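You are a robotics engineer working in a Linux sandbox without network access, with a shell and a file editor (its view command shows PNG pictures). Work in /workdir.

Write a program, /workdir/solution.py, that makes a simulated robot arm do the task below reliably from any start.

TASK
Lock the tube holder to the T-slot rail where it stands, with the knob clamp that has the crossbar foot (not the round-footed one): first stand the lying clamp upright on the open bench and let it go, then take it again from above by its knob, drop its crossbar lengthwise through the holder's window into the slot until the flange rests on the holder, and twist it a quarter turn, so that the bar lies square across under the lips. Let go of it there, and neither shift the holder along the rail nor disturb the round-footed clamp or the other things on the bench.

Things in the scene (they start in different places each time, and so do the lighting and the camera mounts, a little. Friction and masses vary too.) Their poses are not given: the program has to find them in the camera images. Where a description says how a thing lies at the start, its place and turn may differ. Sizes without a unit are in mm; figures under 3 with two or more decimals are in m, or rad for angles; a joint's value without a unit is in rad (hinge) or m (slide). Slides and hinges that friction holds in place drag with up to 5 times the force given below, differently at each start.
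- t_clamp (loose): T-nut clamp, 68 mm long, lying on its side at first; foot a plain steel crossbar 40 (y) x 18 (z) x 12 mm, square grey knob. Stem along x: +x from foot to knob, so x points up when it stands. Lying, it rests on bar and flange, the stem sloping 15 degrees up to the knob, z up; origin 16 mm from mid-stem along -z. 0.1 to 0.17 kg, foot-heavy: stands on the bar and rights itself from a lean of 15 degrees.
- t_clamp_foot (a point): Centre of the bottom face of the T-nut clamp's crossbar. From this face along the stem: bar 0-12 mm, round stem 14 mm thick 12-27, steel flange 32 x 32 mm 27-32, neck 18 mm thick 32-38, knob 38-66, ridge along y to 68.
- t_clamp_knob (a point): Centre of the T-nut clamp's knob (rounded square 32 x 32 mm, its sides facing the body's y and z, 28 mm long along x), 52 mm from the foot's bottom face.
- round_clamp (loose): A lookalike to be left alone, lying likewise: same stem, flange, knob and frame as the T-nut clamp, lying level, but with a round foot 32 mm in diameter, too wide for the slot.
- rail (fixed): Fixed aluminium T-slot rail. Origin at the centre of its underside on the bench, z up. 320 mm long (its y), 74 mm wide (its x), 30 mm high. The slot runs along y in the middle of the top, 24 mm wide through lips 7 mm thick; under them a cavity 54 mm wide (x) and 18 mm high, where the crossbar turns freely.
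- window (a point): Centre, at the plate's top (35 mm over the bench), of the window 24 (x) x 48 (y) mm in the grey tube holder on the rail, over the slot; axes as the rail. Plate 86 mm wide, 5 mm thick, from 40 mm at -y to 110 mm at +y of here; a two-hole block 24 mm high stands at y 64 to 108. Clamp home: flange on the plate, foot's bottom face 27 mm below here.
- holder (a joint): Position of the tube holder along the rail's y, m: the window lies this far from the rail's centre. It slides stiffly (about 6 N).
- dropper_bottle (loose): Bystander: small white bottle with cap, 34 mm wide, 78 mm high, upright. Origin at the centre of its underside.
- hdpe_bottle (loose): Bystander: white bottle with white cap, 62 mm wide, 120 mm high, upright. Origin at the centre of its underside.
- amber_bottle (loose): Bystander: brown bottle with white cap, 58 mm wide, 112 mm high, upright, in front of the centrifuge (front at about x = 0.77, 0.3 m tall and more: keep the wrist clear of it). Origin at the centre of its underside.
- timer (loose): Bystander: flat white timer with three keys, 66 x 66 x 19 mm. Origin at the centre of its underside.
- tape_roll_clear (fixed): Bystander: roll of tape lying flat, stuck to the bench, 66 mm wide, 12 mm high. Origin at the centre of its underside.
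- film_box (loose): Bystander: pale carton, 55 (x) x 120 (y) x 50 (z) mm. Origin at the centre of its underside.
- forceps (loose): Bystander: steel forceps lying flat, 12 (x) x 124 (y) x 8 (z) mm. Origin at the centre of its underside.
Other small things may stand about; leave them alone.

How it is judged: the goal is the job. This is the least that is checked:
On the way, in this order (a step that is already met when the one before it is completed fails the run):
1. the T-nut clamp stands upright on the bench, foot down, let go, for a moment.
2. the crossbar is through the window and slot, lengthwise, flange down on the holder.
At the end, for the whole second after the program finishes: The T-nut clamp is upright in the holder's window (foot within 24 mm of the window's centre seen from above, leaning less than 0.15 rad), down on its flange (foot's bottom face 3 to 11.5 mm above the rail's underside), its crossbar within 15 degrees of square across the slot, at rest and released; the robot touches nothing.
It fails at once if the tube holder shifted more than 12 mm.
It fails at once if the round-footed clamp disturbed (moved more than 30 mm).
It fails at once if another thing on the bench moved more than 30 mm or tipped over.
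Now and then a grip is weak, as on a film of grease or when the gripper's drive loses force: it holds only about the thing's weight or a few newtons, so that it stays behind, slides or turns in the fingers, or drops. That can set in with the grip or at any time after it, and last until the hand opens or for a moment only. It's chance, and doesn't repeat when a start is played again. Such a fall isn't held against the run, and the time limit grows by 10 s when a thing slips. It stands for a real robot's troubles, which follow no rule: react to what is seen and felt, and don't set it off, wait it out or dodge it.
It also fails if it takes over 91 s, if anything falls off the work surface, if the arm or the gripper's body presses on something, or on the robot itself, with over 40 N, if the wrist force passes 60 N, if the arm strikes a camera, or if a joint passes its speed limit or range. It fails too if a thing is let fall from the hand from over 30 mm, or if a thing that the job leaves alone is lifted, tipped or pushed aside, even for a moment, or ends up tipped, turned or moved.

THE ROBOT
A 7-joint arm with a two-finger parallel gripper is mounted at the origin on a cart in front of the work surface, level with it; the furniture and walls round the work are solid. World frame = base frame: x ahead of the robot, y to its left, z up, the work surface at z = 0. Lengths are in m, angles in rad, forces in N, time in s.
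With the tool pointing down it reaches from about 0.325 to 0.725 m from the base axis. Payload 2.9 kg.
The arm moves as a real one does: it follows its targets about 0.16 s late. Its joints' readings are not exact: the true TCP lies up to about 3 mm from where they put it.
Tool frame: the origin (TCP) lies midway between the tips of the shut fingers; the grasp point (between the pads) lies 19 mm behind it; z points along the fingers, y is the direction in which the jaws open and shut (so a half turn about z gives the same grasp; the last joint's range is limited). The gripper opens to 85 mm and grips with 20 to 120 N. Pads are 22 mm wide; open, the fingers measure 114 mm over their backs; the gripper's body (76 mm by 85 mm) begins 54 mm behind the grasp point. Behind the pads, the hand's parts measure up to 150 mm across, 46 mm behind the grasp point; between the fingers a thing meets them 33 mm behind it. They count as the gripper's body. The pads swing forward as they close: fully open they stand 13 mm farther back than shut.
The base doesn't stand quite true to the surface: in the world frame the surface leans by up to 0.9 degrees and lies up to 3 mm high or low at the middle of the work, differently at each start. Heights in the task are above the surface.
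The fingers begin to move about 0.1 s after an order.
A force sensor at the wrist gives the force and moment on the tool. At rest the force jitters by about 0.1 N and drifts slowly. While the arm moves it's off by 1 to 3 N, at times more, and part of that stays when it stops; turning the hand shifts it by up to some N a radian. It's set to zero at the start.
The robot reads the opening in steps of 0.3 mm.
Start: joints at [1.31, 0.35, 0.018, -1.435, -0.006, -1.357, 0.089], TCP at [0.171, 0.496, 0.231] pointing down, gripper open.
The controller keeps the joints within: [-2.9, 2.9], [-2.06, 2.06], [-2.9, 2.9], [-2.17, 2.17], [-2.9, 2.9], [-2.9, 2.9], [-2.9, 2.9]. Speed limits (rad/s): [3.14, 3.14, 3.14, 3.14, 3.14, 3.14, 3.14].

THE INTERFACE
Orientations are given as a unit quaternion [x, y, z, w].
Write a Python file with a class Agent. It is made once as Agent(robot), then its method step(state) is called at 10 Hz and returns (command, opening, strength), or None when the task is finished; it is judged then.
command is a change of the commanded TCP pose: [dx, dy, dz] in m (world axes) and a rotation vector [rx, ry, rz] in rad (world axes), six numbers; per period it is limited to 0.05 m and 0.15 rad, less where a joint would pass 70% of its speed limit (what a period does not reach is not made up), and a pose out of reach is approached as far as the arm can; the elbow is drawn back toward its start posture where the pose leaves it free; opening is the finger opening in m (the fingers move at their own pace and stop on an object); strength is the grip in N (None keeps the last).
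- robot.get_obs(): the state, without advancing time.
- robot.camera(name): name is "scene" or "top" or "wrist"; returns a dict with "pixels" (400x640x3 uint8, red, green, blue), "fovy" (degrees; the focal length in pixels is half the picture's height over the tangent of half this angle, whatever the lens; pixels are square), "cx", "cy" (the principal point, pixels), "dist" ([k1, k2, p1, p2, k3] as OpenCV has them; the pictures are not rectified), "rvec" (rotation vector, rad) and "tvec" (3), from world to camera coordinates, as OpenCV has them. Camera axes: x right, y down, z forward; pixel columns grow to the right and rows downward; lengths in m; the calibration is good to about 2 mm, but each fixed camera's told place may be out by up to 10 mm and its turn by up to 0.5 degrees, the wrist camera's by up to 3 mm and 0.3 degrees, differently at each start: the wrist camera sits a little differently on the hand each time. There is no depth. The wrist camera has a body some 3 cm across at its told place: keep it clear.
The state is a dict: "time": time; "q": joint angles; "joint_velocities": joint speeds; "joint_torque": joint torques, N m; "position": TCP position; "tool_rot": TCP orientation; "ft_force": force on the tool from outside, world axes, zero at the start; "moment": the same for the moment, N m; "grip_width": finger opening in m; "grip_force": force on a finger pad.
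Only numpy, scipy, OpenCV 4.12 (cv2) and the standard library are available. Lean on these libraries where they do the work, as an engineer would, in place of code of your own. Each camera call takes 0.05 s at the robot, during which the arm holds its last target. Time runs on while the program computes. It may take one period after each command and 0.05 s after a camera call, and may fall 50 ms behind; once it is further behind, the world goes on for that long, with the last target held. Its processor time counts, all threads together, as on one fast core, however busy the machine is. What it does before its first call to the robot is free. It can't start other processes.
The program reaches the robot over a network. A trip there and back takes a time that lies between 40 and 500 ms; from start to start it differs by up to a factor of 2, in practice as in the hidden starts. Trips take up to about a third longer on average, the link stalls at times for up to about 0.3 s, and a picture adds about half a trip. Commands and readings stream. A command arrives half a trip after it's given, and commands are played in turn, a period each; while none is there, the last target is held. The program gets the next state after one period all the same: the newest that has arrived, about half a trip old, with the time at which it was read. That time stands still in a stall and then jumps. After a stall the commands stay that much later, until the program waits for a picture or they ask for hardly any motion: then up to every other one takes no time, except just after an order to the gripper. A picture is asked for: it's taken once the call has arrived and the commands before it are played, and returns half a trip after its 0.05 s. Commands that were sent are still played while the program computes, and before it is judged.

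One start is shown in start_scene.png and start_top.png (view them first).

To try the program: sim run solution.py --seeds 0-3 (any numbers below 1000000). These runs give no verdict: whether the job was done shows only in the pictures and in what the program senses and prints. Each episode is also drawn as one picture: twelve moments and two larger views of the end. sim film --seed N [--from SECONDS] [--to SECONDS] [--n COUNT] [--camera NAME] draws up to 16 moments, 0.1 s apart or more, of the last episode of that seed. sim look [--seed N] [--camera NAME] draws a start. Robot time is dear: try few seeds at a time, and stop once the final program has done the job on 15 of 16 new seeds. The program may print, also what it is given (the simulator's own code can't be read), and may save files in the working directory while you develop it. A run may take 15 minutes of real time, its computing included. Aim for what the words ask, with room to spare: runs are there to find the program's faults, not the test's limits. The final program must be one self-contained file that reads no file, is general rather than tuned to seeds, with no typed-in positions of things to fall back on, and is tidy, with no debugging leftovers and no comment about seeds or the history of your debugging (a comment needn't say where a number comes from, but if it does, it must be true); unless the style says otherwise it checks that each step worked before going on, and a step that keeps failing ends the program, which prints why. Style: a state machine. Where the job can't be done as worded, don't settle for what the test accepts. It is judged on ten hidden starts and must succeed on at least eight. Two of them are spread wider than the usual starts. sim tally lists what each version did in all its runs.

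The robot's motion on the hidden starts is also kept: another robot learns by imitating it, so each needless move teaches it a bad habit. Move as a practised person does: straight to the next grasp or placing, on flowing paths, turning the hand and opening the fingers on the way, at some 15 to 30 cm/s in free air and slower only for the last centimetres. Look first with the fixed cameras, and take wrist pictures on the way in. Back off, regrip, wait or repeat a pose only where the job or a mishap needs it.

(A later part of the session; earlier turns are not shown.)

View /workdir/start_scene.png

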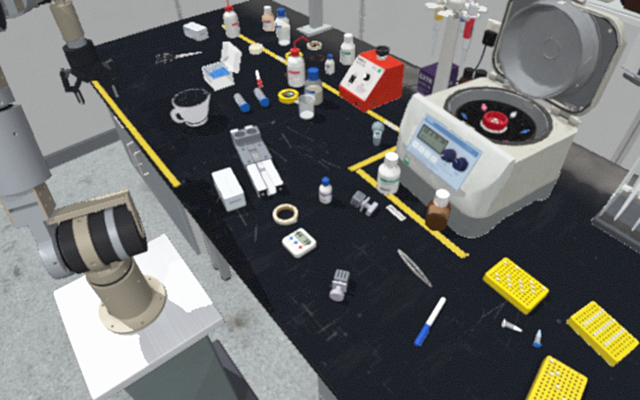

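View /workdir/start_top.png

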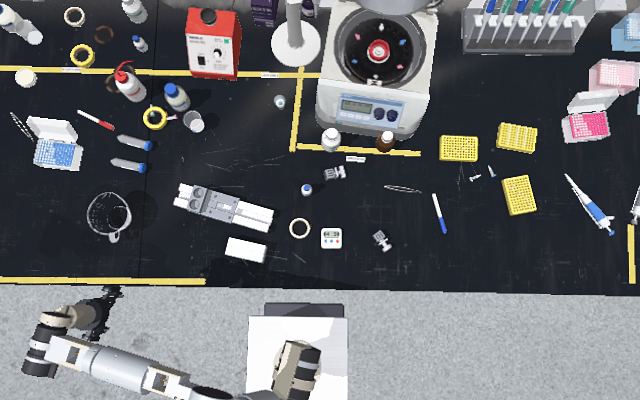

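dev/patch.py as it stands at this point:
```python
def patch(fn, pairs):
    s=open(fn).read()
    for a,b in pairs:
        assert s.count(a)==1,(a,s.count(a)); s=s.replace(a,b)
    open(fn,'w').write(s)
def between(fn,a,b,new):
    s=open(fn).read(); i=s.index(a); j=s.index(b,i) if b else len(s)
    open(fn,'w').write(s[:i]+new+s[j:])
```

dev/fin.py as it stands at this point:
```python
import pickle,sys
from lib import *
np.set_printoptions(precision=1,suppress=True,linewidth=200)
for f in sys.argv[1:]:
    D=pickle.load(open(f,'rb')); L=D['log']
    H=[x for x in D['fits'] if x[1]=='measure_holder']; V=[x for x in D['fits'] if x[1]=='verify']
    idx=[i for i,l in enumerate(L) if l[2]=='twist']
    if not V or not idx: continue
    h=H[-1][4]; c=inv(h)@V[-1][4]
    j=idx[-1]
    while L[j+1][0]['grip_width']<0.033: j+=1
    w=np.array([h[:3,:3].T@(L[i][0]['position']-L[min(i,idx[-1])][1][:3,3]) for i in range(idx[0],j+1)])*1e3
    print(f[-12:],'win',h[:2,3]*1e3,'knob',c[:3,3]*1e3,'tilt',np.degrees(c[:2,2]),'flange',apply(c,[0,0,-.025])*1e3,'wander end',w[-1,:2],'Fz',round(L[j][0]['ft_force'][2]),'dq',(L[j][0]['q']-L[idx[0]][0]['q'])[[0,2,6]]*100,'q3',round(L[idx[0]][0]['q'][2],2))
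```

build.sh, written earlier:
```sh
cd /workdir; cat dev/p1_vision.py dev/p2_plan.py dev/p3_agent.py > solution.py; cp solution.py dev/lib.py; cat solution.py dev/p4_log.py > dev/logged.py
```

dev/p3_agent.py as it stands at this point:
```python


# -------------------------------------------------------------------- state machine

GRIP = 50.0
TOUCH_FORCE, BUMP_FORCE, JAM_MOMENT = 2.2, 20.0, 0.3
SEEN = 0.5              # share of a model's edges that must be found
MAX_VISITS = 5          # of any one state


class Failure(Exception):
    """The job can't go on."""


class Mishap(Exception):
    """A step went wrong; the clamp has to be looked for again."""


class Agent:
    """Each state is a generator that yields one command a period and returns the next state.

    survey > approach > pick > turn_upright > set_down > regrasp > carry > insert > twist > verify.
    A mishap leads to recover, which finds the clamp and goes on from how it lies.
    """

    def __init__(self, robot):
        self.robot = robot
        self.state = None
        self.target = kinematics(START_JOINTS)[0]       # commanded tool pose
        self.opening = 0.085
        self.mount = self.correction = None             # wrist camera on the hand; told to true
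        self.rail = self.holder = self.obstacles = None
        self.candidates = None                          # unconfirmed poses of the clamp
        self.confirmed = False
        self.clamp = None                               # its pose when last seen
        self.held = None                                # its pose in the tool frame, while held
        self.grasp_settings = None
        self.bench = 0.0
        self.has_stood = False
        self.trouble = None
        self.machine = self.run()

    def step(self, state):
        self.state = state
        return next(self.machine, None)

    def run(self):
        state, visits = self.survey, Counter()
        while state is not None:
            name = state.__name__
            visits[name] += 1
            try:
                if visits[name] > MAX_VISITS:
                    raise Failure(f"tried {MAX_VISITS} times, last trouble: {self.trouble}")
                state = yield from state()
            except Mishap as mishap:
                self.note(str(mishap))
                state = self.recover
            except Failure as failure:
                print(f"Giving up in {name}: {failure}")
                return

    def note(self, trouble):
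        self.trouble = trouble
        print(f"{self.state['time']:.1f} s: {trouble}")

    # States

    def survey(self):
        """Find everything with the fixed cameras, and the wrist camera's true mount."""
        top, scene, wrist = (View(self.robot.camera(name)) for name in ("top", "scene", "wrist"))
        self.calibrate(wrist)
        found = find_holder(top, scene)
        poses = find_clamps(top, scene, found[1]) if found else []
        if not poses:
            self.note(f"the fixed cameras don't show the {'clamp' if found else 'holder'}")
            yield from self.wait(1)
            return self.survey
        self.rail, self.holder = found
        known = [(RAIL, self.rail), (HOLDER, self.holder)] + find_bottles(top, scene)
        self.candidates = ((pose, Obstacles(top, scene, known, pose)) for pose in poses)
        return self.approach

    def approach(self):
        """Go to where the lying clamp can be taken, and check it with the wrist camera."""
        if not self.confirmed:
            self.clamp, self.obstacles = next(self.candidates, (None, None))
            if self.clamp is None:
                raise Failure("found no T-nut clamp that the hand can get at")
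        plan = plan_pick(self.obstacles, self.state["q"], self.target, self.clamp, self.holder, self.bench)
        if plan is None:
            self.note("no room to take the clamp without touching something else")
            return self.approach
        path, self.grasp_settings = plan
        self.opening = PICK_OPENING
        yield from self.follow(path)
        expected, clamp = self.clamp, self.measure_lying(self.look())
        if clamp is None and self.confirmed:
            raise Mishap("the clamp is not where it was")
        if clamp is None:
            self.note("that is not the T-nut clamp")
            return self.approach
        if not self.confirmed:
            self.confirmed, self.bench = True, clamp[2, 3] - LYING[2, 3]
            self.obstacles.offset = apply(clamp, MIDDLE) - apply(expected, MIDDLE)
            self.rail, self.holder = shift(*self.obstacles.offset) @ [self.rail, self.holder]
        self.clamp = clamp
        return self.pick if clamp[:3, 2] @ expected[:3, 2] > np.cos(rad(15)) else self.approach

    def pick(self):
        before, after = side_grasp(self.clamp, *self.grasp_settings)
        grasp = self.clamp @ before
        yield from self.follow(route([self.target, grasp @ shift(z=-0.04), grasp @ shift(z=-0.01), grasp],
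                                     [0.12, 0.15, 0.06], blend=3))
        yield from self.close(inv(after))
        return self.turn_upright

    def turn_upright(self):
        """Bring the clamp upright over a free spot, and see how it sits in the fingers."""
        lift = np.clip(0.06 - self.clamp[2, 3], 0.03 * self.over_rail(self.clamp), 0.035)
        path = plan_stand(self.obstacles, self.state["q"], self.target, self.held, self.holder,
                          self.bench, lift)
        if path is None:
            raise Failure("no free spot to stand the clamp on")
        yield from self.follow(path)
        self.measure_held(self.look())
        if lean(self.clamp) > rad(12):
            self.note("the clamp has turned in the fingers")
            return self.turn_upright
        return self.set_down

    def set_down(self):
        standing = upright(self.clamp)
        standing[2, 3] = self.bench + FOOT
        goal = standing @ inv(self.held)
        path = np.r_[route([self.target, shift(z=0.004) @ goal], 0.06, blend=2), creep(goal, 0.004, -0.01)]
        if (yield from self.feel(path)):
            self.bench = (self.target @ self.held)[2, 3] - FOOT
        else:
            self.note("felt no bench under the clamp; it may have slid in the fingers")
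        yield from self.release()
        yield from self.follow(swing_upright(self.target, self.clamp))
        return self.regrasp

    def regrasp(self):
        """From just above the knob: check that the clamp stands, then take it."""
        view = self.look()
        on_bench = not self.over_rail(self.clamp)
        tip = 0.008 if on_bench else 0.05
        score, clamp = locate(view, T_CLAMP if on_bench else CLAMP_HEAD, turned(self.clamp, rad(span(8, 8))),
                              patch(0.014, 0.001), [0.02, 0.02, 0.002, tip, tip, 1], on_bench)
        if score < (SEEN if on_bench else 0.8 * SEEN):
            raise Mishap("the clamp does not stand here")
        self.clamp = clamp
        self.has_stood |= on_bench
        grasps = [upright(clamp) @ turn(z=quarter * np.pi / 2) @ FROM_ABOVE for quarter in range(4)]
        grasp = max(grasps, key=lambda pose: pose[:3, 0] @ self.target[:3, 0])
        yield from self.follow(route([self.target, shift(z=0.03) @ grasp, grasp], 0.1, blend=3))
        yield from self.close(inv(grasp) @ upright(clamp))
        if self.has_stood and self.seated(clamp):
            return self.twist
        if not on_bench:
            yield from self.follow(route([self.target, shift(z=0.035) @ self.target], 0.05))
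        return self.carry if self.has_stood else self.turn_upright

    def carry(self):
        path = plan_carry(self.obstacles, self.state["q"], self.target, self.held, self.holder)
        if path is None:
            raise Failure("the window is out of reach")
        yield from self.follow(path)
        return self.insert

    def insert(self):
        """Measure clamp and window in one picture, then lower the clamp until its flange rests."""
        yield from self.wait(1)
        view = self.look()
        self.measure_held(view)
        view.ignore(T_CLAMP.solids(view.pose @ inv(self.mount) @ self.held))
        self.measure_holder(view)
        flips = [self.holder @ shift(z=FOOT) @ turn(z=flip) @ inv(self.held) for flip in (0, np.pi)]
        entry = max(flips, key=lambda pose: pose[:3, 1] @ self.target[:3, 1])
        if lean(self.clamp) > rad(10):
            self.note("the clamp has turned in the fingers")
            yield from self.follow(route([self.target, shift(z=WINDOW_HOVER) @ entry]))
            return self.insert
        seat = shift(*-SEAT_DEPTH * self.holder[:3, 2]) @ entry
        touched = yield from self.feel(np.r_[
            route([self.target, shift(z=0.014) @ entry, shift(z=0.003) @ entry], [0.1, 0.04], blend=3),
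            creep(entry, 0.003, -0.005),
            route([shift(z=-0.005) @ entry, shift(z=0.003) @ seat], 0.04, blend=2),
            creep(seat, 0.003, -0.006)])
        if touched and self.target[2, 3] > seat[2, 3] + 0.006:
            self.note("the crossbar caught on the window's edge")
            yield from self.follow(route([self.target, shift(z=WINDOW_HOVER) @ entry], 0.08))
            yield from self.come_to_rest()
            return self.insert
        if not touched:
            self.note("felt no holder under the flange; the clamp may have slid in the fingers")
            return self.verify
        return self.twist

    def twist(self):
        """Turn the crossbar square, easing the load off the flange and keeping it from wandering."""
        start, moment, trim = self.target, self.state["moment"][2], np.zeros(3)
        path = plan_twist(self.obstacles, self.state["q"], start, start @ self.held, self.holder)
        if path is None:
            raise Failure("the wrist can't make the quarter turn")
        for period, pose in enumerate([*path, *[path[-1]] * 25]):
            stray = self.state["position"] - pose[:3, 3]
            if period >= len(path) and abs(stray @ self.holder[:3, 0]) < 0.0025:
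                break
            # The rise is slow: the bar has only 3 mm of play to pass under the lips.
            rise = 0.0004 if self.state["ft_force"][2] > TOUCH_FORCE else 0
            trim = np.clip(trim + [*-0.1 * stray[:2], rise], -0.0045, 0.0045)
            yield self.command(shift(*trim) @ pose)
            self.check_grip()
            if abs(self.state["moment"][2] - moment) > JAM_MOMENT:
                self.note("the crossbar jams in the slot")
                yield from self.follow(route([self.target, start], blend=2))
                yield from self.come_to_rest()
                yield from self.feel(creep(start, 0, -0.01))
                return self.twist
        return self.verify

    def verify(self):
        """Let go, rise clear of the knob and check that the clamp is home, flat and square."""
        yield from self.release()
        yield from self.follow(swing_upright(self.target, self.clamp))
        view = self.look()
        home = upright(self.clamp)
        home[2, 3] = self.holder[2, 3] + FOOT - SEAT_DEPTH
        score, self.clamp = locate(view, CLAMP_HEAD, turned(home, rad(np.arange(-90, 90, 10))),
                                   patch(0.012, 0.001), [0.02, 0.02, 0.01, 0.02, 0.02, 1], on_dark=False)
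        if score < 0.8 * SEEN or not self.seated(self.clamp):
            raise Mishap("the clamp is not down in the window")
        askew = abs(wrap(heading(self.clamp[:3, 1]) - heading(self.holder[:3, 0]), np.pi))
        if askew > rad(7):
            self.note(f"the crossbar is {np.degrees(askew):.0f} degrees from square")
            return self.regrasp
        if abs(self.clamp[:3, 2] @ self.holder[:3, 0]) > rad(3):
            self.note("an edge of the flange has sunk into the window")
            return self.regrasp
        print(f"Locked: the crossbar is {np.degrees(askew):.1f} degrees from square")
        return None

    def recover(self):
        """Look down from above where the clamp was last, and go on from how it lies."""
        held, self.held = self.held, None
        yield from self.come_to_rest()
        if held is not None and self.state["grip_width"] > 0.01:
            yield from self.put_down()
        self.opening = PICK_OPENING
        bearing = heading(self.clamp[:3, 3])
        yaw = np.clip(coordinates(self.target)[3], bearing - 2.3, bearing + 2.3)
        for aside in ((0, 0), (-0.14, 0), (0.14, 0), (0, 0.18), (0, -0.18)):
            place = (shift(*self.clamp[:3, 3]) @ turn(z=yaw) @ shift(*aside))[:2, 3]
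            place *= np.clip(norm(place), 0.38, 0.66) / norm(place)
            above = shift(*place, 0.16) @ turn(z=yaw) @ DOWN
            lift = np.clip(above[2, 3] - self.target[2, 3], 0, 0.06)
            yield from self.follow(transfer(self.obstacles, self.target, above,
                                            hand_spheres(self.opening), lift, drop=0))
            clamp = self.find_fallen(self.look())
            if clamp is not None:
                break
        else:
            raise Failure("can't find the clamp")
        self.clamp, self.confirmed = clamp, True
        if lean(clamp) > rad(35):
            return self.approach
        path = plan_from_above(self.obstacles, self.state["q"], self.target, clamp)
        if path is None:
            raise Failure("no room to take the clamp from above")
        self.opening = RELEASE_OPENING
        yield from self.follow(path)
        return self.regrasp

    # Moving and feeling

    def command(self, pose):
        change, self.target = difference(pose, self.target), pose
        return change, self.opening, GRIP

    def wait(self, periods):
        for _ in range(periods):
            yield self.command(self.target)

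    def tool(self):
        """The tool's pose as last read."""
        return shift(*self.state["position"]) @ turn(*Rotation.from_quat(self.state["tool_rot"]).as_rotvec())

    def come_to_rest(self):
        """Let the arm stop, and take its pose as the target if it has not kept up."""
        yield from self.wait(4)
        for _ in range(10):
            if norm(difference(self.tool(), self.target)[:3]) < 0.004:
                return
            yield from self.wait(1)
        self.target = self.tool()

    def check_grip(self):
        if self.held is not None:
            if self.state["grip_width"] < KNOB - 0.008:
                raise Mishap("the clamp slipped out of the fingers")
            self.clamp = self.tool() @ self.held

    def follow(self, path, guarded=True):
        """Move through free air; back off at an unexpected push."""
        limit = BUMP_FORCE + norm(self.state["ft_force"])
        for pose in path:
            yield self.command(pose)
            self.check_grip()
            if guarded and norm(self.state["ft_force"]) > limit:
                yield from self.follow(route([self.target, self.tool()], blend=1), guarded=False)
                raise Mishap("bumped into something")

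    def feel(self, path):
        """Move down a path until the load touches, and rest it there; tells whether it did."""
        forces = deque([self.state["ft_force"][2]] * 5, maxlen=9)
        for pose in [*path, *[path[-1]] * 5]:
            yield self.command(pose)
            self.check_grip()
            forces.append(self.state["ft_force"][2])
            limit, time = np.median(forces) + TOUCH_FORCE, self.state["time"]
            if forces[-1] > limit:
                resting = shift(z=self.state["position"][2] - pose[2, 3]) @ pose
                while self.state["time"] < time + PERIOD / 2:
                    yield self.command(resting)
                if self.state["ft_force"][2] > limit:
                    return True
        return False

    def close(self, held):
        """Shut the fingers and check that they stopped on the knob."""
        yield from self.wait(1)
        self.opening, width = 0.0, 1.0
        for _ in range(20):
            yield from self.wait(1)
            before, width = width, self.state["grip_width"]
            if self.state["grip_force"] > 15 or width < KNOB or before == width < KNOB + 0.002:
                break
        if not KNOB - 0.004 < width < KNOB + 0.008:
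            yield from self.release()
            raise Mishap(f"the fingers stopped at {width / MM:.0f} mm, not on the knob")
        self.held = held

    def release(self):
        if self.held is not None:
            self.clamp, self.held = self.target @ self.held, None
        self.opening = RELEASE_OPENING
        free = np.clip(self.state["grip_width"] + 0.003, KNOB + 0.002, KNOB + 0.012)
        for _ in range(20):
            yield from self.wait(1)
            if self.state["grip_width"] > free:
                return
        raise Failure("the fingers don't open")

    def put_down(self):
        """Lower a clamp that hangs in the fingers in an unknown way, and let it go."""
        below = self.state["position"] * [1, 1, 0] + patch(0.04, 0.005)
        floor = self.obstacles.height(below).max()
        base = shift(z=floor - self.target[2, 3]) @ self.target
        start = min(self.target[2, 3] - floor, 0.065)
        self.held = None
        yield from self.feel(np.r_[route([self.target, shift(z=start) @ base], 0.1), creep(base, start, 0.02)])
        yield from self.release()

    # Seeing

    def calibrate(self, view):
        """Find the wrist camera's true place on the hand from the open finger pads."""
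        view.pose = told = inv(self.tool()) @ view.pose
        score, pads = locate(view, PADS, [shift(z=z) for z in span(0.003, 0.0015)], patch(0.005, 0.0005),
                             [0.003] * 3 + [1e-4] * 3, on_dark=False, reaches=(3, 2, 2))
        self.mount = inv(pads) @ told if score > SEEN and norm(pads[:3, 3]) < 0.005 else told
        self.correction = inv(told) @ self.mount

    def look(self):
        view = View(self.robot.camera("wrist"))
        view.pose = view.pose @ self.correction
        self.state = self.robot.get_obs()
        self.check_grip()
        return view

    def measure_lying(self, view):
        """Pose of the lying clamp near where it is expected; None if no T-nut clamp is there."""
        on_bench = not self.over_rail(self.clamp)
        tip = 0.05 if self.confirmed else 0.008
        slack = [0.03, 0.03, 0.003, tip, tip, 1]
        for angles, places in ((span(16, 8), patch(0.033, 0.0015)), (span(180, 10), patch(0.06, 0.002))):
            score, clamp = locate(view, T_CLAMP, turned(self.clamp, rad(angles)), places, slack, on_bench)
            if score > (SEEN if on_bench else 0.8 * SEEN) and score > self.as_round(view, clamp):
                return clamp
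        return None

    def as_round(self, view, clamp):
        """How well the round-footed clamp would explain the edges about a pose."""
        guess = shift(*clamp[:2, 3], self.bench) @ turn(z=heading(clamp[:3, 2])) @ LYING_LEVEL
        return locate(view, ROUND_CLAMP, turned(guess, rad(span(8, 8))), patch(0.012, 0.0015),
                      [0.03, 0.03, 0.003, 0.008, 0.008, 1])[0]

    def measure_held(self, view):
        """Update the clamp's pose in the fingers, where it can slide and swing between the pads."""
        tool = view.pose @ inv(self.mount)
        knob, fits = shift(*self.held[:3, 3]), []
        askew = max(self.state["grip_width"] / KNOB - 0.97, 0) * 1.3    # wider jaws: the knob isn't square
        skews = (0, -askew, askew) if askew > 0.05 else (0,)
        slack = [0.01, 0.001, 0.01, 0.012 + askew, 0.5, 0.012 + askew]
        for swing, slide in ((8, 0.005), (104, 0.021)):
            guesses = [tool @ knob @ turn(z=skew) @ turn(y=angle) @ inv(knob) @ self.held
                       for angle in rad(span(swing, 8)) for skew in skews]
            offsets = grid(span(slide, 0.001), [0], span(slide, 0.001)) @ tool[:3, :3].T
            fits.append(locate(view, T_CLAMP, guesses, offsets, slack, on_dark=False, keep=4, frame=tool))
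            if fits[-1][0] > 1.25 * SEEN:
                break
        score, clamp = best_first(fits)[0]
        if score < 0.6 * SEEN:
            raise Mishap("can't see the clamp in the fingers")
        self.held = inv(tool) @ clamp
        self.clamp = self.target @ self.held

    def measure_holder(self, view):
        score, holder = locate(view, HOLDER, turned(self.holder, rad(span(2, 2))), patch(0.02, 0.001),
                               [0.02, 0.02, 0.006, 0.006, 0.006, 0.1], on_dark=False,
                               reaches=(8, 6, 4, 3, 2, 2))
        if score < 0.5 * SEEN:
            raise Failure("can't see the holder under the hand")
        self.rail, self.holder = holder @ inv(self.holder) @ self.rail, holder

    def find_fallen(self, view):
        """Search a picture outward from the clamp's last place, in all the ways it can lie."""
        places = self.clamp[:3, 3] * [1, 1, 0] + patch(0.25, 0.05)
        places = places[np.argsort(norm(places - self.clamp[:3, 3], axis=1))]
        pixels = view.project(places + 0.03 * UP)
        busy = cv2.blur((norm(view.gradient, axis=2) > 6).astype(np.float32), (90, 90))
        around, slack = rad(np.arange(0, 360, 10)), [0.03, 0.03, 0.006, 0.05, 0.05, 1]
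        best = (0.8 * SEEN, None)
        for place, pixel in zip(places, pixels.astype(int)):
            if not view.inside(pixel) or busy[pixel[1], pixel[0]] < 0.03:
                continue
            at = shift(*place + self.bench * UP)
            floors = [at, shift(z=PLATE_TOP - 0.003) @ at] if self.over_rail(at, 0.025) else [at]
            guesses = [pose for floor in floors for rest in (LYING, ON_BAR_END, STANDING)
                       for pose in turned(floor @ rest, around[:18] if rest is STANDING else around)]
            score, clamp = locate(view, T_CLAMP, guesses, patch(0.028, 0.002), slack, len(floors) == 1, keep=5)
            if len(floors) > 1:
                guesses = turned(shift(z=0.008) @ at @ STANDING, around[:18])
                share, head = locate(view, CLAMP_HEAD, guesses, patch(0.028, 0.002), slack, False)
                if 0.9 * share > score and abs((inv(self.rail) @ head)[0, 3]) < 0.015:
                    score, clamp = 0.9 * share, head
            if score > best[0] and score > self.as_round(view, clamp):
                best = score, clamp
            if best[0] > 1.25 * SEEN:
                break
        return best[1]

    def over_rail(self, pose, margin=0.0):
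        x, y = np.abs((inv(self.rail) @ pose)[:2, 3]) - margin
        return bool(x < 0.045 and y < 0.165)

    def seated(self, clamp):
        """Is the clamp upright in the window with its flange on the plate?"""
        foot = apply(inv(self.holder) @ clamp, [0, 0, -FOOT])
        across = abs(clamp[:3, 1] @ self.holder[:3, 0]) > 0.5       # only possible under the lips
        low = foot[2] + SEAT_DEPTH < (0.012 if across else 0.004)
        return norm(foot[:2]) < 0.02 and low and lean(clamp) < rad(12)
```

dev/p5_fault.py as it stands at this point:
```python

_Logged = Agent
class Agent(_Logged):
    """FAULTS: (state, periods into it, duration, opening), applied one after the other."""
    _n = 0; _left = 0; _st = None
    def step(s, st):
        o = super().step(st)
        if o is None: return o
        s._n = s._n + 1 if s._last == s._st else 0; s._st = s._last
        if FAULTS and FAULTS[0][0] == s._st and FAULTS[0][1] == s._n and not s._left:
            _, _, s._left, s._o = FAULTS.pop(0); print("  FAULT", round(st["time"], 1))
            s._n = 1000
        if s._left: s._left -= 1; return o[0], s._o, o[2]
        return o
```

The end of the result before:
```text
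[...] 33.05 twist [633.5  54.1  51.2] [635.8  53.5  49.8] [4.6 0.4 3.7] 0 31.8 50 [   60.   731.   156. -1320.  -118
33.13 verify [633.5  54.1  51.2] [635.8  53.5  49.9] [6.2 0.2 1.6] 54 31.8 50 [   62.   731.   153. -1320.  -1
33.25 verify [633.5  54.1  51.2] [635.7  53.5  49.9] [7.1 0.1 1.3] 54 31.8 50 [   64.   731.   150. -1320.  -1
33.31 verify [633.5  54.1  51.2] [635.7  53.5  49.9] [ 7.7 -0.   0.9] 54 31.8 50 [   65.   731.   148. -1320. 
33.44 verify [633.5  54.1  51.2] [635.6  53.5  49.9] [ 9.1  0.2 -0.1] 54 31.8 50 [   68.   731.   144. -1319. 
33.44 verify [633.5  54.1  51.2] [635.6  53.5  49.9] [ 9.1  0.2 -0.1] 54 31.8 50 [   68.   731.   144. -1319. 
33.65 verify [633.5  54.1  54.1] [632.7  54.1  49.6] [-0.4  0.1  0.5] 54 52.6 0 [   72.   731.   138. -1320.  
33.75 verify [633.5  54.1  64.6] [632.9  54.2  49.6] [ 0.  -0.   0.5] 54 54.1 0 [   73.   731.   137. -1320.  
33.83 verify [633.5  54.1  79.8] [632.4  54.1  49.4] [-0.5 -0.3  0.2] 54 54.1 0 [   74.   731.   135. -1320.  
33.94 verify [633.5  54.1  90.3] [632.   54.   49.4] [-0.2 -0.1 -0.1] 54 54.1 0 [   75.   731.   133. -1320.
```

```bash
cd /workdir && mv data/r*.pkl data/old/; python3 - <<'E'
import sys; sys.path.insert(0,'dev')
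from patch import *
patch('dev/p3_agent.py',[
("""        if self.has_stood and self.seated(clamp):
""","""        if self.has_stood and self.seated(clamp):
            if self.sunken(clamp):
                yield from self.follow(route([self.target, shift(z=0.005) @ self.target], 0.01))
"""),
("if abs(self.clamp[:3, 2] @ self.holder[:3, 0]) > rad(3):","if self.sunken(self.clamp):"),
("""lean(clamp) < rad(12)
""","""lean(clamp) < rad(12)

    def sunken(self, clamp):
        \"\"\"Does the seated clamp lean across the slot, an edge of its flange down in the window?\"\"\"
        return abs(clamp[:3, 2] @ self.holder[:3, 0]) > rad(2.5)
"""),
])
E
sh dev/build.sh; python3 - <<'E'
s=open('/workdir/dev/faulty.py').read()
open('/workdir/dev/faulty.py','w').write(open('/workdir/dev/logged.py').read()+s[s.index('\n_Logged = Agent'):])
E
sim run dev/faulty.py --seeds 7 | grep -v -e lying -e as_round; python3 dev/fin.py data/r*.pkl; cat dev/p1_vision.py
```

```text
seed 7: ran (31.7 s, 0.8 s of it while the program computed)
  peaks (forces smoothed over 0.04 s; joint_speed as a share of its limit): {'wrist_N': 13.72, 'joint_speed': 0.63}
  printed:
    0.0 approach [55.  0.  0.  0.]
    5.0 pick 
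    6.8 turn_upright 
        measure_held T_CLAMP 0.79 [ 514.1 -278.9   66.8] lean 1.8 bar 163.2
        held change [-0.9 -0.2 -0.7] [ 0.1  0.5 -0.1] at [ -0.9  -0.2 -11.7]
    9.1 set_down 
        felt True foot [ 522.4 -272.3   -3.8] bench -4.4 seat 3.7
        regrasp T_CLAMP 0.78 [ 522.  -272.7   48.5] lean 0.6 bar 164.8
    12.8 regrasp 
    14.8 carry 
    17.4 insert 
        measure_held T_CLAMP 0.69 [634.1  59.8 115.2] lean 0.9 bar 80.9
        held change [-0.3 -0.1  1.8] [-0.1  0.9 -0.1] at [ -0.3  -0.1 -10.2]
        measure_holder HOLDER 0.58 [635.   59.5  36.9] lean 0.2 bar 80.2
        felt True foot [635.   59.6   8.4] bench -3.8 seat 9.9
      FAULT aside
    21.8 twist 
    24.2 verify 
        verify CLAMP_HEAD 0.79 [635.6  53.1  61.3] lean 4.1 bar 170.1
    25.6 s: an edge of the flange has sunk into the window
        regrasp CLAMP_HEAD 0.84 [635.5  52.8  60.5] lean 5.1 bar 170.1
    25.1 regrasp 
    28.2 twist 
    28.9 verify 
        verify CLAMP_HEAD 0.77 [635.4  53.   62.1] lean 1.0 bar 170.2
    Locked: the crossbar is 0.0 degrees from square
    29.9 end 
    /workdir/data/r1981890.pkl
seed 7 drawn, picture: /workdir/pics/film_23_7.png
1 run
r1981890.pkl win [635.   59.5] knob [ 1.4 -6.3 25.3] tilt [-0.1  1.1] flange [ 1.5 -6.8  0.3] wander end [-0.7 -0.3] Fz -4 dq [  -5.     7.4 -153.7] q3 0.05
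"""Stand the T-nut clamp up, take it again by its knob and lock the tube holder with it.

Layout: geometry, part models, vision, arm and obstacle models, planning, and last the
state machine (class Agent). Poses are 4x4 matrices; part models are written in mm.
"""
import itertools
from collections import Counter, deque

import cv2
import numpy as np
from scipy import ndimage
from scipy.spatial import ConvexHull
from scipy.spatial.transform import Rotation

cv2.setNumThreads(1)
inv, norm, rad = np.linalg.inv, np.linalg.norm, np.radians
MM = 1e-3
UP = np.array([0.0, 0.0, 1.0])


# ------------------------------------------------------------------------- geometry

def shift(x=0.0, y=0.0, z=0.0):
    pose = np.eye(4)
    pose[:3, 3] = x, y, z
    return pose


def turn(x=0.0, y=0.0, z=0.0):
    pose = np.eye(4)
    pose[:3, :3] = cv2.Rodrigues(np.array([x, y, z], float))[0]
    return pose


def apply(pose, points):
    return np.asarray(points) @ pose[:3, :3].T + pose[:3, 3]


def wrap(angle, period=2 * np.pi):
    return (angle + period / 2) % period - period / 2


def heading(vector):
    return np.arctan2(vector[..., 1], vector[..., 0])


def span(half, step):
    n = round(half / step)
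    return step * np.arange(-n, n + 1)


def gap(a, b):
    """Distance between two poses seen from above."""
    return norm(a[:2, 3] - b[:2, 3])


def within_reach(point):
    return 0.25 < point[0] < 0.77 and norm(point[:2]) < 0.85


def grid(xs, ys, zs):
    return np.stack(np.meshgrid(xs, ys, zs, indexing="ij"), -1).reshape(-1, 3).astype(float)


def patch(half, step):
    return grid(span(half, step), span(half, step), [0])


def best_first(fits):
    return sorted(fits, key=lambda fit: -fit[0])


# ---------------------------------------------------------------------- part models

def rectangle(x0, x1, y0, y1):
    return np.array([[x0, y0], [x1, y0], [x1, y1], [x0, y1]], float)


def circle(radius, x=0.0, y=0.0, n=16):
    a = np.arange(n) * 2 * np.pi / n
    return np.c_[x + radius * np.cos(a), y + radius * np.sin(a)]


def rounded_square(half, radius):
    a = (np.arange(4)[:, None] + np.linspace(0, 1, 4)).ravel() * np.pi / 2
    centres = np.repeat([[1, 1], [-1, 1], [-1, -1], [1, -1]], 4, axis=0) * (half - radius)
    return centres + radius * np.c_[np.cos(a), np.sin(a)]


def level(outline, z):
    return np.c_[outline, np.full(len(outline), float(z))]


class Model:
    """Convex prisms along z, with sample points on their edges and surface marks.

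    prisms: (counter-clockwise outline, z0, z1, radius of the edges, grey).
    marks, painted with the last prism: (loop of points, counter-clockwise; normal; dark inside?).
    channel: the View's image in which a fixed camera finds the thing; greys refer to it.
    """

    def __init__(self, prisms, marks=(), spacing=3.0, channel="detail"):
        self.channel = channel
        self.corners, faces, planes, rows = [], [], [], []

        def edge(a, b, left, right, radius=0.0, mark=False, dark=False):
            length = norm(b - a)
            n = max(1, round(length / spacing))
            core = a - radius * (left + right) / (1 + left @ right)
            for u in (np.arange(n) + 0.5) / n:
                rows.append(((core + u * (b - a)) * MM, (b - a) / length, left, right,
                             radius * MM, mark, dark))

        for outline, z0, z1, radius, grey in prisms:
            low, high = level(outline, z0), level(outline, z1)
            sides = np.cross(np.roll(low, -1, 0) - low, UP)
            sides /= norm(sides, axis=1, keepdims=True)
            for i in range(len(outline)):
                j = (i + 1) % len(outline)
                edge(low[i], low[j], sides[i], -UP, radius)
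                edge(high[i], high[j], UP, sides[i], radius)
                edge(low[i], high[i], sides[i - 1], sides[i], radius)
            planes.append(np.c_[np.vstack([sides, UP, -UP]),
                                -np.r_[(sides * low).sum(1), z1, -z0] * MM])
            part = len(self.corners)
            self.corners.append(np.vstack([low, high]) * MM)
            faces += [(low, -UP, grey, part), (high, UP, grey, part)]
            faces += [([low[i - 1], low[i], high[i], high[i - 1]], sides[i - 1], grey, part)
                      for i in range(len(outline))]
        for loop, normal, dark in marks:
            faces.append((loop, normal, 0.2, part))
            for a, b in zip(loop, np.roll(loop, -1, 0)):
                edge(a, b, normal, normal, mark=True, dark=dark)
        (self.points, self.tangents, self.left, self.right, self.radius, self.mark,
         self.dark) = map(np.array, zip(*rows))
        loops, *properties = zip(*faces)
        self.face_normal, self.face_grey, self.face_part = map(np.array, properties)
        self.face_points = np.vstack(loops) * MM
        self.face_start = np.cumsum([0] + [len(loop) for loop in loops])
        self.middles = np.array([corners.mean(0) for corners in self.corners])
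        self.planes = np.vstack(planes)
        self.first_plane = np.cumsum([0] + [len(p) for p in planes[:-1]])

    def solids(self, pose):
        return [apply(pose, corners) for corners in self.corners]

    def edges(self, eye):
        """Outline and mark samples seen from `eye` (model frame).

        Gives points, tangents, and two masks: outlines against the background, and rims
        of dark marks. The part, or a mark's bright side, lies left of the tangent.
        """
        ray = self.points - eye
        left, right = (ray * self.left).sum(1), (ray * self.right).sum(1)
        outline = (left < 0) != (right < 0)
        i = np.flatnonzero(outline | (self.mark & (left < -0.2 * norm(ray, axis=1))))
        tangents = self.tangents[i] * np.where((left[i] > 0) | self.dark[i], -1, 1)[:, None]
        outward = np.cross(ray[i], tangents)
        points = self.points[i] + outward * (self.radius[i] / (norm(outward, axis=1) + 1e-9))[:, None]
        rate = (points - eye) @ self.planes[:, :3].T + 1e-12
        cross = -(self.planes[:, :3] @ eye + self.planes[:, 3] + 0.7 * MM) / rate
        enter = np.maximum.reduceat(np.where(rate < 0, cross, -np.inf), self.first_plane, 1)
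        leave = np.minimum.reduceat(np.where(rate > 0, cross, np.inf), self.first_plane, 1)
        pierced = enter < leave
        seen = ~(pierced & (enter < 1)).any(1)
        outer = outline[i] & ~pierced.any(1)
        return points[seen], tangents[seen], outer[seen], self.dark[i][seen]


def clamp_model(foot=None):
    """Clamp frame: origin at the knob's centre, z from foot to knob, y along the crossbar."""
    prisms = [] if foot is None else [(foot, -52, -40, 0.8, 1.0), (circle(7), -40, -25, 0, 1.0)]
    prisms += [(rectangle(-16, 16, -16, 16), -25, -20, 1.2, 0.9),
               (circle(9), -20, -14, 0, 0.8),
               (rounded_square(16, 4), -14, 14, 3.8, 0.65)]
    marks = [(level(rectangle(-2, 2, -14.5, 14.5), 15.5), UP, True)]
    for quarter in range(4):
        side = turn(z=quarter * np.pi / 2) @ turn(y=np.pi / 2)
        for y in (-8.1, 0, 8.1):
            groove = level(rectangle(-9, 9, y - 1, y + 1), 16)
            marks.append((apply(side, groove), side[:3, 2], True))
    return Model(prisms, marks)


def holder_model():
    """Holder frame: origin at the window's centre on the plate's top, axes as the rail."""
    prisms = [(rectangle(x, x + 5, -40, 110), -19, -5, 0, 0.75) for x in (-43, 38)]
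    prisms += [(rectangle(-43, 43, -40, 110), -5, 0, 0, 0.75),
               (rectangle(-41.5, 41.5, 64, 108), 0, 24, 0, 0.7)]
    marks = [(level(rectangle(-12, 12, -24, 24), 0), UP, False)]
    marks += [(level(circle(17, x, 86), 24), UP, True) for x in (-19.5, 19.5)]
    marks += [(level(circle(4.2, x, y, 10), 0.5), UP, True) for x in (-27, 27) for y in (-30, 36)]
    return Model(prisms, marks, spacing=4.0)


def bottle_model(*tiers, channel="detail"):
    """Stacked cylinders, each (radius, top, grey)."""
    bottoms = [0] + [top for _, top, _ in tiers]
    return Model([(circle(radius), bottom, top, 0, grey)
                  for (radius, top, grey), bottom in zip(tiers, bottoms)], channel=channel)


def pads_model():
    """The fully open finger pads in the tool frame, with their grey sides facing the camera."""
    prisms = [(rectangle(-11, 11, y, y + 7), -50.2, -15.2, 0, 0.2) for y in (42.7, -49.7)]
    sides = [level(rectangle(15.2, 50.2, y, y + 5.2), 11) for y in (44.5, -49.7)]
    facing = turn(y=np.pi / 2)
    return Model(prisms, [(apply(facing, side), facing[:3, 2], False) for side in sides], spacing=1.5)


CLAMP_HEAD = clamp_model()      # what shows when the foot is in the rail
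T_CLAMP = clamp_model(rectangle(-9, 9, -20, 20))
ROUND_CLAMP = clamp_model(circle(16, n=32))
HOLDER = holder_model()
RAIL = Model([(rectangle(-38, 38, -160, 160), 15, 30, 0, 1.0)], channel="whiteness")
PADS = pads_model()
BOTTLES = (bottle_model((17, 52, 1.0), (12, 61, 1.0), (9.5, 78, 0.3)),
           bottle_model((29, 74, 1.0), (22, 86, 1.0), (15.5, 112, 0.15), channel="redness"),
           bottle_model((31, 79, 0.95), (24, 92, 0.95), (16.5, 120, 1.0)))

KNOB = 0.032            # width
FOOT = 0.052            # knob's centre to the foot's bottom face
MIDDLE = (0, 0, -0.018)     # of the clamp's length
PLATE_TOP = 0.035       # above the bench
SEAT_DEPTH = 0.027      # foot's bottom face below the plate's top when the clamp is home

# Rest poses on a surface at z = 0; a lying clamp's knob points along +x.
LYING = shift(z=0.0222) @ turn(y=rad(75))
LYING_LEVEL = shift(z=0.016) @ turn(y=rad(90))
ON_BAR_END = shift(z=0.017) @ turn(y=rad(94)) @ turn(z=rad(90))
STANDING = shift(z=FOOT)


# --------------------------------------------------------------------------- vision

class View:
    """A rectified picture with its camera pose."""

    DIRECTIONS = 16

    def __init__(self, shot):
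        pixels = np.asarray(shot["pixels"])
        self.focal = pixels.shape[0] / 2 / np.tan(rad(shot["fovy"]) / 2)
        self.centre = np.array([shot["cx"], shot["cy"]])
        self.size = np.array(pixels.shape[1::-1])
        self.matrix = np.array([[self.focal, 0, shot["cx"]], [0, self.focal, shot["cy"]], [0, 0, 1]])
        self.colour = cv2.undistort(pixels, self.matrix, np.asarray(shot["dist"], float))
        self.grey = cv2.cvtColor(self.colour, cv2.COLOR_RGB2GRAY).astype(np.float32)
        self.pose = inv(shift(*shot["tvec"]) @ turn(*shot["rvec"]))
        smooth = cv2.GaussianBlur(self.grey, (0, 0), 0.6)
        self.gradient = cv2.merge([cv2.Scharr(smooth, -1, 1, 0, scale=1 / 32),
                                   cv2.Scharr(smooth, -1, 0, 1, scale=1 / 32)])
        red, green, blue = cv2.split(self.colour.astype(np.float32))
        whiteness = np.minimum(np.minimum(red, green), blue)
        self.channels = {"whiteness": whiteness, "detail": detail(whiteness),
                         "redness": np.clip(red - green - 0.25 * np.abs(green - blue), -5, 20)}
        self._responses = None

    def project(self, points):
        local = (points - self.pose[:3, 3]) @ self.pose[:3, :3]
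        return self.focal * local[..., :2] / np.maximum(local[..., 2:], 0.01) + self.centre

    def inside(self, pixels, border=3):
        return ((pixels >= border) & (pixels < self.size - border)).all(-1)

    def shows(self, mask, points):
        pixels = np.clip(np.rint(self.project(points)), 0, self.size - 1).astype(int)
        return mask[pixels[..., 1], pixels[..., 0]] > 0

    def responses(self):
        """Nearness of an edge for each gradient direction: signed maps, then unsigned."""
        if self._responses is None:
            size, angle = cv2.cartToPolar(*cv2.split(self.gradient))
            strength = (255 * size ** 2 / (size ** 2 + 25)).astype(np.uint8)
            angle = (angle * (255.9 / (2 * np.pi))).astype(np.uint8)
            maps = []
            for k in range(self.DIRECTIONS):
                match = np.cos(2 * np.pi * (np.arange(256) / 256 - k / self.DIRECTIONS))
                table = (255 * np.maximum(match, 0) ** 6).astype(np.uint8)
                response = cv2.multiply(cv2.LUT(angle, table), strength, scale=1 / 255)
                maps.append(cv2.blur(cv2.dilate(response, np.ones((3, 3))), (3, 3)))
            maps = np.array(maps)
            unsigned = np.maximum(maps, np.roll(maps, self.DIRECTIONS // 2, 0))
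            self._responses = np.concatenate([maps, unsigned])
        return self._responses

    def foreground(self):
        """Mask of what stands out from the dark bench and its yellow marking tape."""
        small = cv2.resize(self.colour, None, fx=0.25, fy=0.25, interpolation=cv2.INTER_AREA)
        small = cv2.morphologyEx(cv2.medianBlur(small, 5), cv2.MORPH_OPEN, np.ones((11, 11)))
        bench = np.minimum(cv2.resize(small, tuple(self.size)), 95)
        red, green, blue = cv2.split(self.colour.astype(np.int16) - bench)
        yellow = cv2.dilate((green - blue > 45).astype(np.uint8), np.ones((5, 5)))
        return ((np.maximum(red, blue) > 42) & (yellow == 0)).astype(np.uint8)

    def cover(self, solids, margin=2):
        """Mask of the pixels behind convex solids, each given by its corners."""
        mask = np.zeros(self.grey.shape, np.uint8)
        for corners in solids:
            cv2.fillConvexPoly(mask, cv2.convexHull(np.rint(self.project(corners)).astype(np.int32)), 1)
        return cv2.dilate(mask, np.ones((2 * margin + 1,) * 2)) > 0

    def ignore(self, solids):
        """Leave the edges in front of or on these solids out of later fits."""
        self.gradient[self.cover(solids, 3)] = 0
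        self._responses = None

    def align(self, pairs):
        """Shift the camera so that points as it saw them, (seen, true), fall on the true ones."""
        matrix, vector = 0.01 * np.eye(3), np.zeros(3)
        for seen, true in pairs:
            ray = seen - self.pose[:3, 3]
            across = np.eye(3) - np.outer(ray, ray) / (ray @ ray)
            matrix, vector = matrix + across, vector + across @ (true - seen)
        self.pose = shift(*np.linalg.solve(matrix, vector)) @ self.pose


def expected_edges(view, model, pose, on_dark):
    """World points, pixels, image normals (dark to bright) and whether that sense is known."""
    points, tangents, outer, dark = model.edges((view.pose[:3, 3] - pose[:3, 3]) @ pose[:3, :3])
    world = apply(pose, points)
    pixels = view.project(world)
    along = view.project(apply(pose, points + tangents * MM)) - pixels
    normals = along[:, ::-1] * [1, -1] / (norm(along, axis=1, keepdims=True) + 1e-9)
    return world, pixels, normals, dark | (outer & on_dark)


def nearest_edges(view, pixels, normals, signed, reach):
    """Offset along each normal to the best image edge within `reach` pixels, and its weight."""
    steps = span(reach + 0.5, 0.5)
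    line = (pixels[:, None] + steps[:, None] * normals[:, None]).astype(np.float32)
    gradient = cv2.remap(view.gradient, line, None, cv2.INTER_LINEAR)
    across = np.einsum("nsk,nk->ns", gradient, normals)
    across = np.where(signed[:, None], across, np.abs(across))
    before, here, after = across[:, :-2], across[:, 1:-1], across[:, 2:]
    peak = (here >= before) & (here > after) & (here > 2)
    peak &= here > 0.85 * np.hypot(gradient[:, 1:-1, 0], gradient[:, 1:-1, 1])
    weight = peak * here ** 2 / (here ** 2 + 16)
    best = (weight * np.sqrt(np.abs(here)) / (1 + 2 * (steps[1:-1] / reach) ** 2)).argmax(1)
    at = np.arange(len(pixels)), best
    bend = np.minimum(before[at] - 2 * here[at] + after[at], -1e-6)
    offset = steps[best + 1] + np.clip(0.25 * (before[at] - after[at]) / bend, -0.5, 0.5)
    return offset, weight[at] * view.inside(pixels)


def refine(view, model, pose, slack, on_dark=True, frame=np.eye(4), reaches=(6, 4, 3, 2, 2)):
    """Fit a pose to the image's edges; gives (share of the model's edges found, pose).

    slack: how far the pose may be out along and about the axes of `frame`.
    """
    axes, start, change = frame[:3, :3], pose, np.zeros(6)
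    prior = np.diag(1 / np.square(slack))
    for reach in reaches:
        world, pixels, normals, signed = expected_edges(view, model, pose, on_dark)
        offset, weight = nearest_edges(view, pixels, normals, signed, reach)
        depth = (world - view.pose[:3, 3]) @ view.pose[:3, 2]
        pull = np.c_[view.focal * normals, -((pixels - view.centre) * normals).sum(1)]
        pull = pull / depth[:, None] @ view.pose[:3, :3].T
        jacobian = np.c_[pull @ axes, np.cross(world - pose[:3, 3], pull) @ axes]
        step = np.zeros(6)
        for scale in (reach, reach / 2, reach / 4):
            robust = weight / (1 + ((offset - jacobian @ step) / scale) ** 2)
            step = np.linalg.solve(jacobian.T * robust @ jacobian + prior,
                                   jacobian.T @ (robust * offset) - prior @ change)
        change += step
        pose = turn(*axes @ change[3:]) @ start
        pose[:3, 3] = start[:3, 3] + axes @ change[:3]
    return float(np.mean(weight * np.exp(-0.5 * (offset - jacobian @ step) ** 2))), pose


def search(view, model, guesses, offsets, on_dark=True):
    """Each guess moved by the offset that suits the edges best: (score, pose), best first."""
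    responses, found = view.responses(), []
    width, height = view.size
    for pose in guesses:
        _, pixels, normals, signed = expected_edges(view, model, pose, on_dark)
        layer = np.rint(heading(normals) / (2 * np.pi) * View.DIRECTIONS).astype(np.int32)
        layer = layer % View.DIRECTIONS + View.DIRECTIONS * ~signed
        moves = np.rint(view.project(pose[:3, 3] + offsets) - view.project(pose[:3, 3]))
        moves, pixels = moves.astype(np.int32), np.rint(pixels[::2]).astype(np.int32)
        column = np.clip(moves[:, :1] + pixels[:, 0], 0, width - 1)
        row = np.clip(moves[:, 1:] + pixels[:, 1], 0, height - 1)
        score = responses.take((layer[::2] * height + row) * width + column).mean(1) / 255
        found.append((score.max(), shift(*offsets[score.argmax()]) @ pose))
    return best_first(found)


def locate(view, model, guesses, offsets, slack, on_dark=True, keep=3, **options):
    """Search, then refine the best few; gives (score, pose)."""
    fits = [refine(view, model, pose, slack, on_dark, **options)
            for _, pose in search(view, model, guesses, offsets, on_dark)[:keep]]
    return best_first(fits)[0]


def detail(image):
    return image - cv2.GaussianBlur(image, (0, 0), 2.5)


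def sketch(view, model, pose):
    """Small picture of a model lit from above, and the pixel at its upper left corner."""
    zoom, points = 8, apply(pose, model.face_points)
    pixels = view.project(points)
    corner = np.floor(pixels.min(0)).astype(int) - 2
    size = np.ceil(pixels.max(0)).astype(int) + 3 - corner
    pixels = np.rint((pixels - corner + 0.5) * zoom - 0.5).astype(np.int32)
    normals, start = model.face_normal @ pose[:3, :3].T, model.face_start
    facing = ((view.pose[:3, 3] - points[start[:-1]]) * normals).sum(1) > 0
    shade = 255 * model.face_grey * (0.55 + 0.45 * np.maximum(normals[:, 2], 0))
    distance = norm(apply(pose, model.middles) - view.pose[:3, 3], axis=1)
    order = np.argsort(-distance[model.face_part], kind="stable")
    canvas = np.full(size[::-1] * zoom, 40, np.uint8)
    for i in order[facing[order]]:
        cv2.fillConvexPoly(canvas, pixels[start[i]:start[i + 1]], shade[i])
    small = cv2.resize(canvas, tuple(size), interpolation=cv2.INTER_AREA)
    return cv2.GaussianBlur(small.astype(np.float32), (0, 0), 0.6), corner


def pixel_to_plane(view, pixel, z):
    ray = view.pose[:3, :3] @ np.r_[(pixel - view.centre) / view.focal, 1]
    return view.pose[:3, 3] + ray * (z - view.pose[2, 3]) / ray[2]


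def match(view, model, guesses, reach, count=1):
    """Slide sketches of the guesses, which share one place, over a fixed camera's picture.

    reach: pixels searched each way (columns, rows). Gives the `count` best (score, pose).
    """
    anchor, reach = view.project(guesses[0][:3, 3]), np.array(reach)
    maps = []
    for pose in guesses:
        template, corner = sketch(view, model, pose)
        size = np.array(template.shape[::-1])
        if model.channel == "detail":
            template = detail(template)
        window = cv2.getRectSubPix(view.channels[model.channel], tuple(size + 2 * reach),
                                   corner + (size - 1) / 2)
        maps.append(cv2.matchTemplate(window, template, cv2.TM_CCOEFF_NORMED))
    maps, found = np.array(maps), []
    left = maps[:, 1:-1, 1:-1].copy()
    for _ in range(count):
        k, y, x = np.unravel_index(left.argmax(), left.shape)
        near = np.array([maps[k, y + 1, x:x + 3], maps[k, y:y + 3, x + 1]])
        slope, bend = near @ [-0.5, 0, 0.5], np.minimum(near @ [1, -2, 1], -1e-6)
        fraction = np.clip(-slope / bend, -0.5, 0.5)
        pose = guesses[k].copy()
        pose[:3, 3] = pixel_to_plane(view, anchor + [x + 1, y + 1] + fraction - reach, pose[2, 3])
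        found.append((left[k, y, x] + slope @ fraction / 2, pose))
        left[np.arange(k - 3, k + 4) % len(left), max(y - 10, 0):y + 11, max(x - 10, 0):x + 11] = -1
    return found


def turned(pose, angles):
    """The pose turned about the vertical through its origin."""
    at = shift(*pose[:3, 3])
    return [at @ turn(z=angle) @ inv(at) @ pose for angle in angles]


def find_holder(top, scene):
    """Poses of the rail and the holder, or None; brings the scene camera in line with the top one."""
    middle = shift(*pixel_to_plane(top, top.centre, 0))
    (_, rail), = match(top, RAIL, turned(middle, rad(np.arange(-90, 90, 7.5))), (150, 80))
    (_, rail), = match(top, RAIL, turned(rail, rad(span(5, 1))), (6, 6))
    guesses = [rail @ turn(z=flip) @ shift(y=y, z=PLATE_TOP)
               for flip in (0, np.pi) for y in (-0.1, -0.04, 0.02, 0.08)]
    play = grid(span(0.003, 0.003), span(0.033, 0.0015), [0]) @ rail[:3, :3].T
    slack = [0.003, 0.003, 1e-4, 1e-3, 1e-3, 0.01]
    score, holder = locate(top, HOLDER, guesses, play, slack, on_dark=False, reaches=(1.5, 1.5))
    if score < 0.4:
        return None
    score, aside = locate(scene, HOLDER, [holder], patch(0.045, 0.003), slack, on_dark=False,
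                          reaches=(1.5, 1.5))
    if score > 0.35:
        scene.align([(aside[:3, 3], holder[:3, 3])])
    return rail, holder


def in_both(top, scene, model, guesses, reach):
    """(score, pose by the top camera, pose by the scene camera) of the best guess."""
    (score, pose), = match(top, model, guesses, (3, 3))
    (second, aside), = match(scene, model, [pose], (reach, reach))
    return (score + second) / 2 - 2 * max(gap(pose, aside) - 0.01, 0), pose, aside


def sightings(top, scene, model, rests, count, reach):
    """Distinct places within reach where both fixed cameras see the model, best first."""
    peaks = []
    for column in (-110, 0, 110):
        middle = shift(*pixel_to_plane(top, top.centre + [column, 0], 0))
        peaks += match(top, model, [middle @ rest for rest in rests], (56, 85), count // 2)
    peaks = [pose for _, pose in best_first(peaks) if within_reach(pose[:3, 3])][:count]
    wiggle = rad(span(4, 4)) if len(rests) > 1 else [0]
    found = []
    for fit in best_first(in_both(top, scene, model, turned(pose, wiggle), reach) for pose in peaks):
        if all(gap(fit[1], other[1]) > 0.03 for other in found):
            found.append(fit)
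    return found


def find_clamps(top, scene, holder):
    """Likely poses of the T-nut clamp, best first; refines the scene camera's alignment."""
    likely, pairs = [], [(holder[:3, 3], holder[:3, 3])]
    rests = turned(LYING, rad(np.arange(0, 360, 10)))
    for fit in sightings(top, scene, T_CLAMP, rests, 40, 14)[:8]:
        guesses = turned(fit[1] @ inv(LYING) @ LYING_LEVEL, rad(span(8, 4)))
        rival = in_both(top, scene, ROUND_CLAMP, guesses, 14)
        score, pose, aside = best_first([fit, rival])[0]
        if score > 0.68:
            pairs.append((aside[:3, 3], pose[:3, 3]))
        doubt = max(rival[0] - fit[0], 0) + max(norm(pose[:2, 3]) - 0.725, 0)
        likely.append((fit[0] - 2 * doubt, fit[1]))
    scene.align(pairs)
    return [pose for score, pose in best_first(likely)[:4] if score > 0.35]


def find_bottles(top, scene):
    found = []
    for model in BOTTLES:
        for score, pose, _ in sightings(top, scene, model, [np.eye(4)], 16, 6):
            if score > 0.35 and all(gap(pose, other) > 0.035 for _, other in found):
                found.append((model, pose))
                break
    return found
```

```bash
cd /workdir && mv data/r*.pkl data/old/; F='grep -v -e as_round -e held.change'
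(cat dev/logged.py; echo 'FAULTS=[("insert",1,4,.036)]'; cat dev/p5_fault.py) > dev/faulty.py; sim run dev/faulty.py --seeds 5 | $F
(cat dev/logged.py; echo 'FAULTS=[("twist",5,9,.048)]'; cat dev/p5_fault.py) > dev/faulty.py; sim run dev/faulty.py --seeds 9 | $F
(cat dev/logged.py; echo 'FAULTS=[("carry",19,4,.036)]'; cat dev/p5_fault.py) > dev/faulty.py; sim run dev/faulty.py --seeds 7 | $F;  python3 dev/fin.py data/r*.pkl
```

```text
seed 5: ran (27.17 s, 0.92 s of it while the program computed)
  peaks (forces smoothed over 0.04 s; joint_speed as a share of its limit): {'wrist_N': 12.16, 'joint_speed': 0.48}
  printed:
    0.0 approach [ 50. 180.   0.   0.]
        measure_lying T_CLAMP 0.82 [ 563.3 -309.9   15. ] lean 75.1 bar -111.6
    5.3 pick 
    7.1 turn_upright 
        measure_held T_CLAMP 0.87 [ 462.9 -231.5   66.1] lean 3.0 bar -126.9
    9.0 set_down 
        felt True foot [ 461.  -228.3   -6.3] bench -7.2 seat 0.9
        regrasp T_CLAMP 0.83 [ 461.4 -228.9   44.2] lean 0.7 bar -127.4
    12.2 regrasp 
    13.8 carry 
    16.5 insert 
        measure_held T_CLAMP 0.76 [552.5 180.3 113.2] lean 0.6 bar -99.8
        measure_holder HOLDER 0.52 [543.1 186.5  34.7] lean 0.2 bar 80.1
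      FAULT 16.6
    17.7 s: the clamp slipped out of the fingers
    17.7 recover 
        regrasp CLAMP_HEAD 0.81 [540.9 182.9  61. ] lean 3.3 bar -93.6
    20.1 regrasp 
    22.4 twist 
    24.7 verify 
        verify CLAMP_HEAD 0.84 [542.9 181.4  60.5] lean 1.3 bar -10.4
    Locked: the crossbar is 0.5 degrees from square
    25.6 end 
    /workdir/data/r1988156.pkl
seed 5 drawn, picture: /workdir/pics/film_24_5.png
1 run
seed 9: ran (29.21 s, 0.73 s of it while the program computed)
  peaks (forces smoothed over 0.04 s; joint_speed as a share of its limit): {'wrist_N': 8.99, 'joint_speed': 0.54}
  printed:
    0.0 approach [65.  0.  0.  0.]
        measure_lying T_CLAMP 0.85 [669.9 -88.7  15.7] lean 75.4 bar 133.9
    4.6 pick 
    6.4 turn_upright 
        measure_held T_CLAMP 0.78 [665.2 -74.8  57.6] lean 3.8 bar 149.0
    8.2 set_down 
        felt True foot [670.6 -67.1  -5. ] bench -6.5 seat 1.6
        regrasp T_CLAMP 0.76 [670.1 -67.2  45.3] lean 0.6 bar 148.2
    11.4 regrasp 
    13.0 carry 
    15.2 insert 
        measure_held T_CLAMP 0.74 [546.7 239.7 114.2] lean 0.2 bar 80.3
        measure_holder HOLDER 0.60 [545.6 237.3  29.3] lean 0.4 bar 78.4
        felt True foot [545.4 237.2   1.3] bench -5.0 seat 2.3
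    19.6 twist 
      FAULT 20.1
    21.9 verify 
        verify CLAMP_HEAD 0.67 [546.3 237.2  55.4] lean 1.7 bar 122.0
    23.2 s: the crossbar is 46 degrees from square
        regrasp CLAMP_HEAD 0.68 [546.3 237.5  55.7] lean 2.7 bar 122.3
    22.8 regrasp 
    25.2 twist 
    26.6 verify 
        verify CLAMP_HEAD 0.79 [545.  238.2  56.7] lean 0.8 bar 167.7
    Locked: the crossbar is 0.7 degrees from square
    27.5 end 
    /workdir/data/r1994040.pkl
seed 9 drawn, picture: /workdir/pics/film_25_9.png
1 run
seed 7: stopped at 24.49 s: the force at the wrist passed 60 N (24.49 s, 1.19 s of it while the program computed)
  peaks (forces smoothed over 0.04 s; joint_speed as a share of its limit): {'wrist_N': 60.38, 'joint_speed': 0.63}
  printed:
    0.0 approach [55.  0.  0.  0.]
        measure_lying T_CLAMP 0.84 [ 463.  -191.3   17.9] lean 75.3 bar 89.4
    5.0 pick 
    6.8 turn_upright 
        measure_held T_CLAMP 0.79 [ 514.2 -278.8   66.7] lean 1.8 bar 163.2
    9.1 set_down 
        felt True foot [ 522.5 -272.2   -3.9] bench -4.3 seat 3.8
        regrasp T_CLAMP 0.78 [ 522.  -272.6   48.4] lean 0.6 bar 164.7
    12.8 regrasp 
    14.8 carry 
      FAULT 16.7
    17.4 insert 
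    17.9 s: the clamp slipped out of the fingers
    17.5 recover 
        regrasp CLAMP_HEAD 0.86 [621.  -10.3  56.5] lean 1.1 bar -101.4
    21.6 regrasp 
seed 7 drawn, picture: /workdir/pics/film_26_7.png
1 run
r1988156.pkl win [543.1 186.5] knob [ 0.6 -5.  25.8] tilt [-0.   1.3] flange [ 0.7 -5.6  0.8] wander end [-0.8  3.1] Fz -11 dq [ -15.2   20.9 -135.2] q3 0.06
r1994040.pkl win [545.6 237.3] knob [-1.   0.7 27.4] tilt [-1.2 -0.1] flange [-0.4  0.8  2.4] wander end [-1.1  3.1] Fz 1 dq [ -19.4   29.  -297.5] q3 0.0
```

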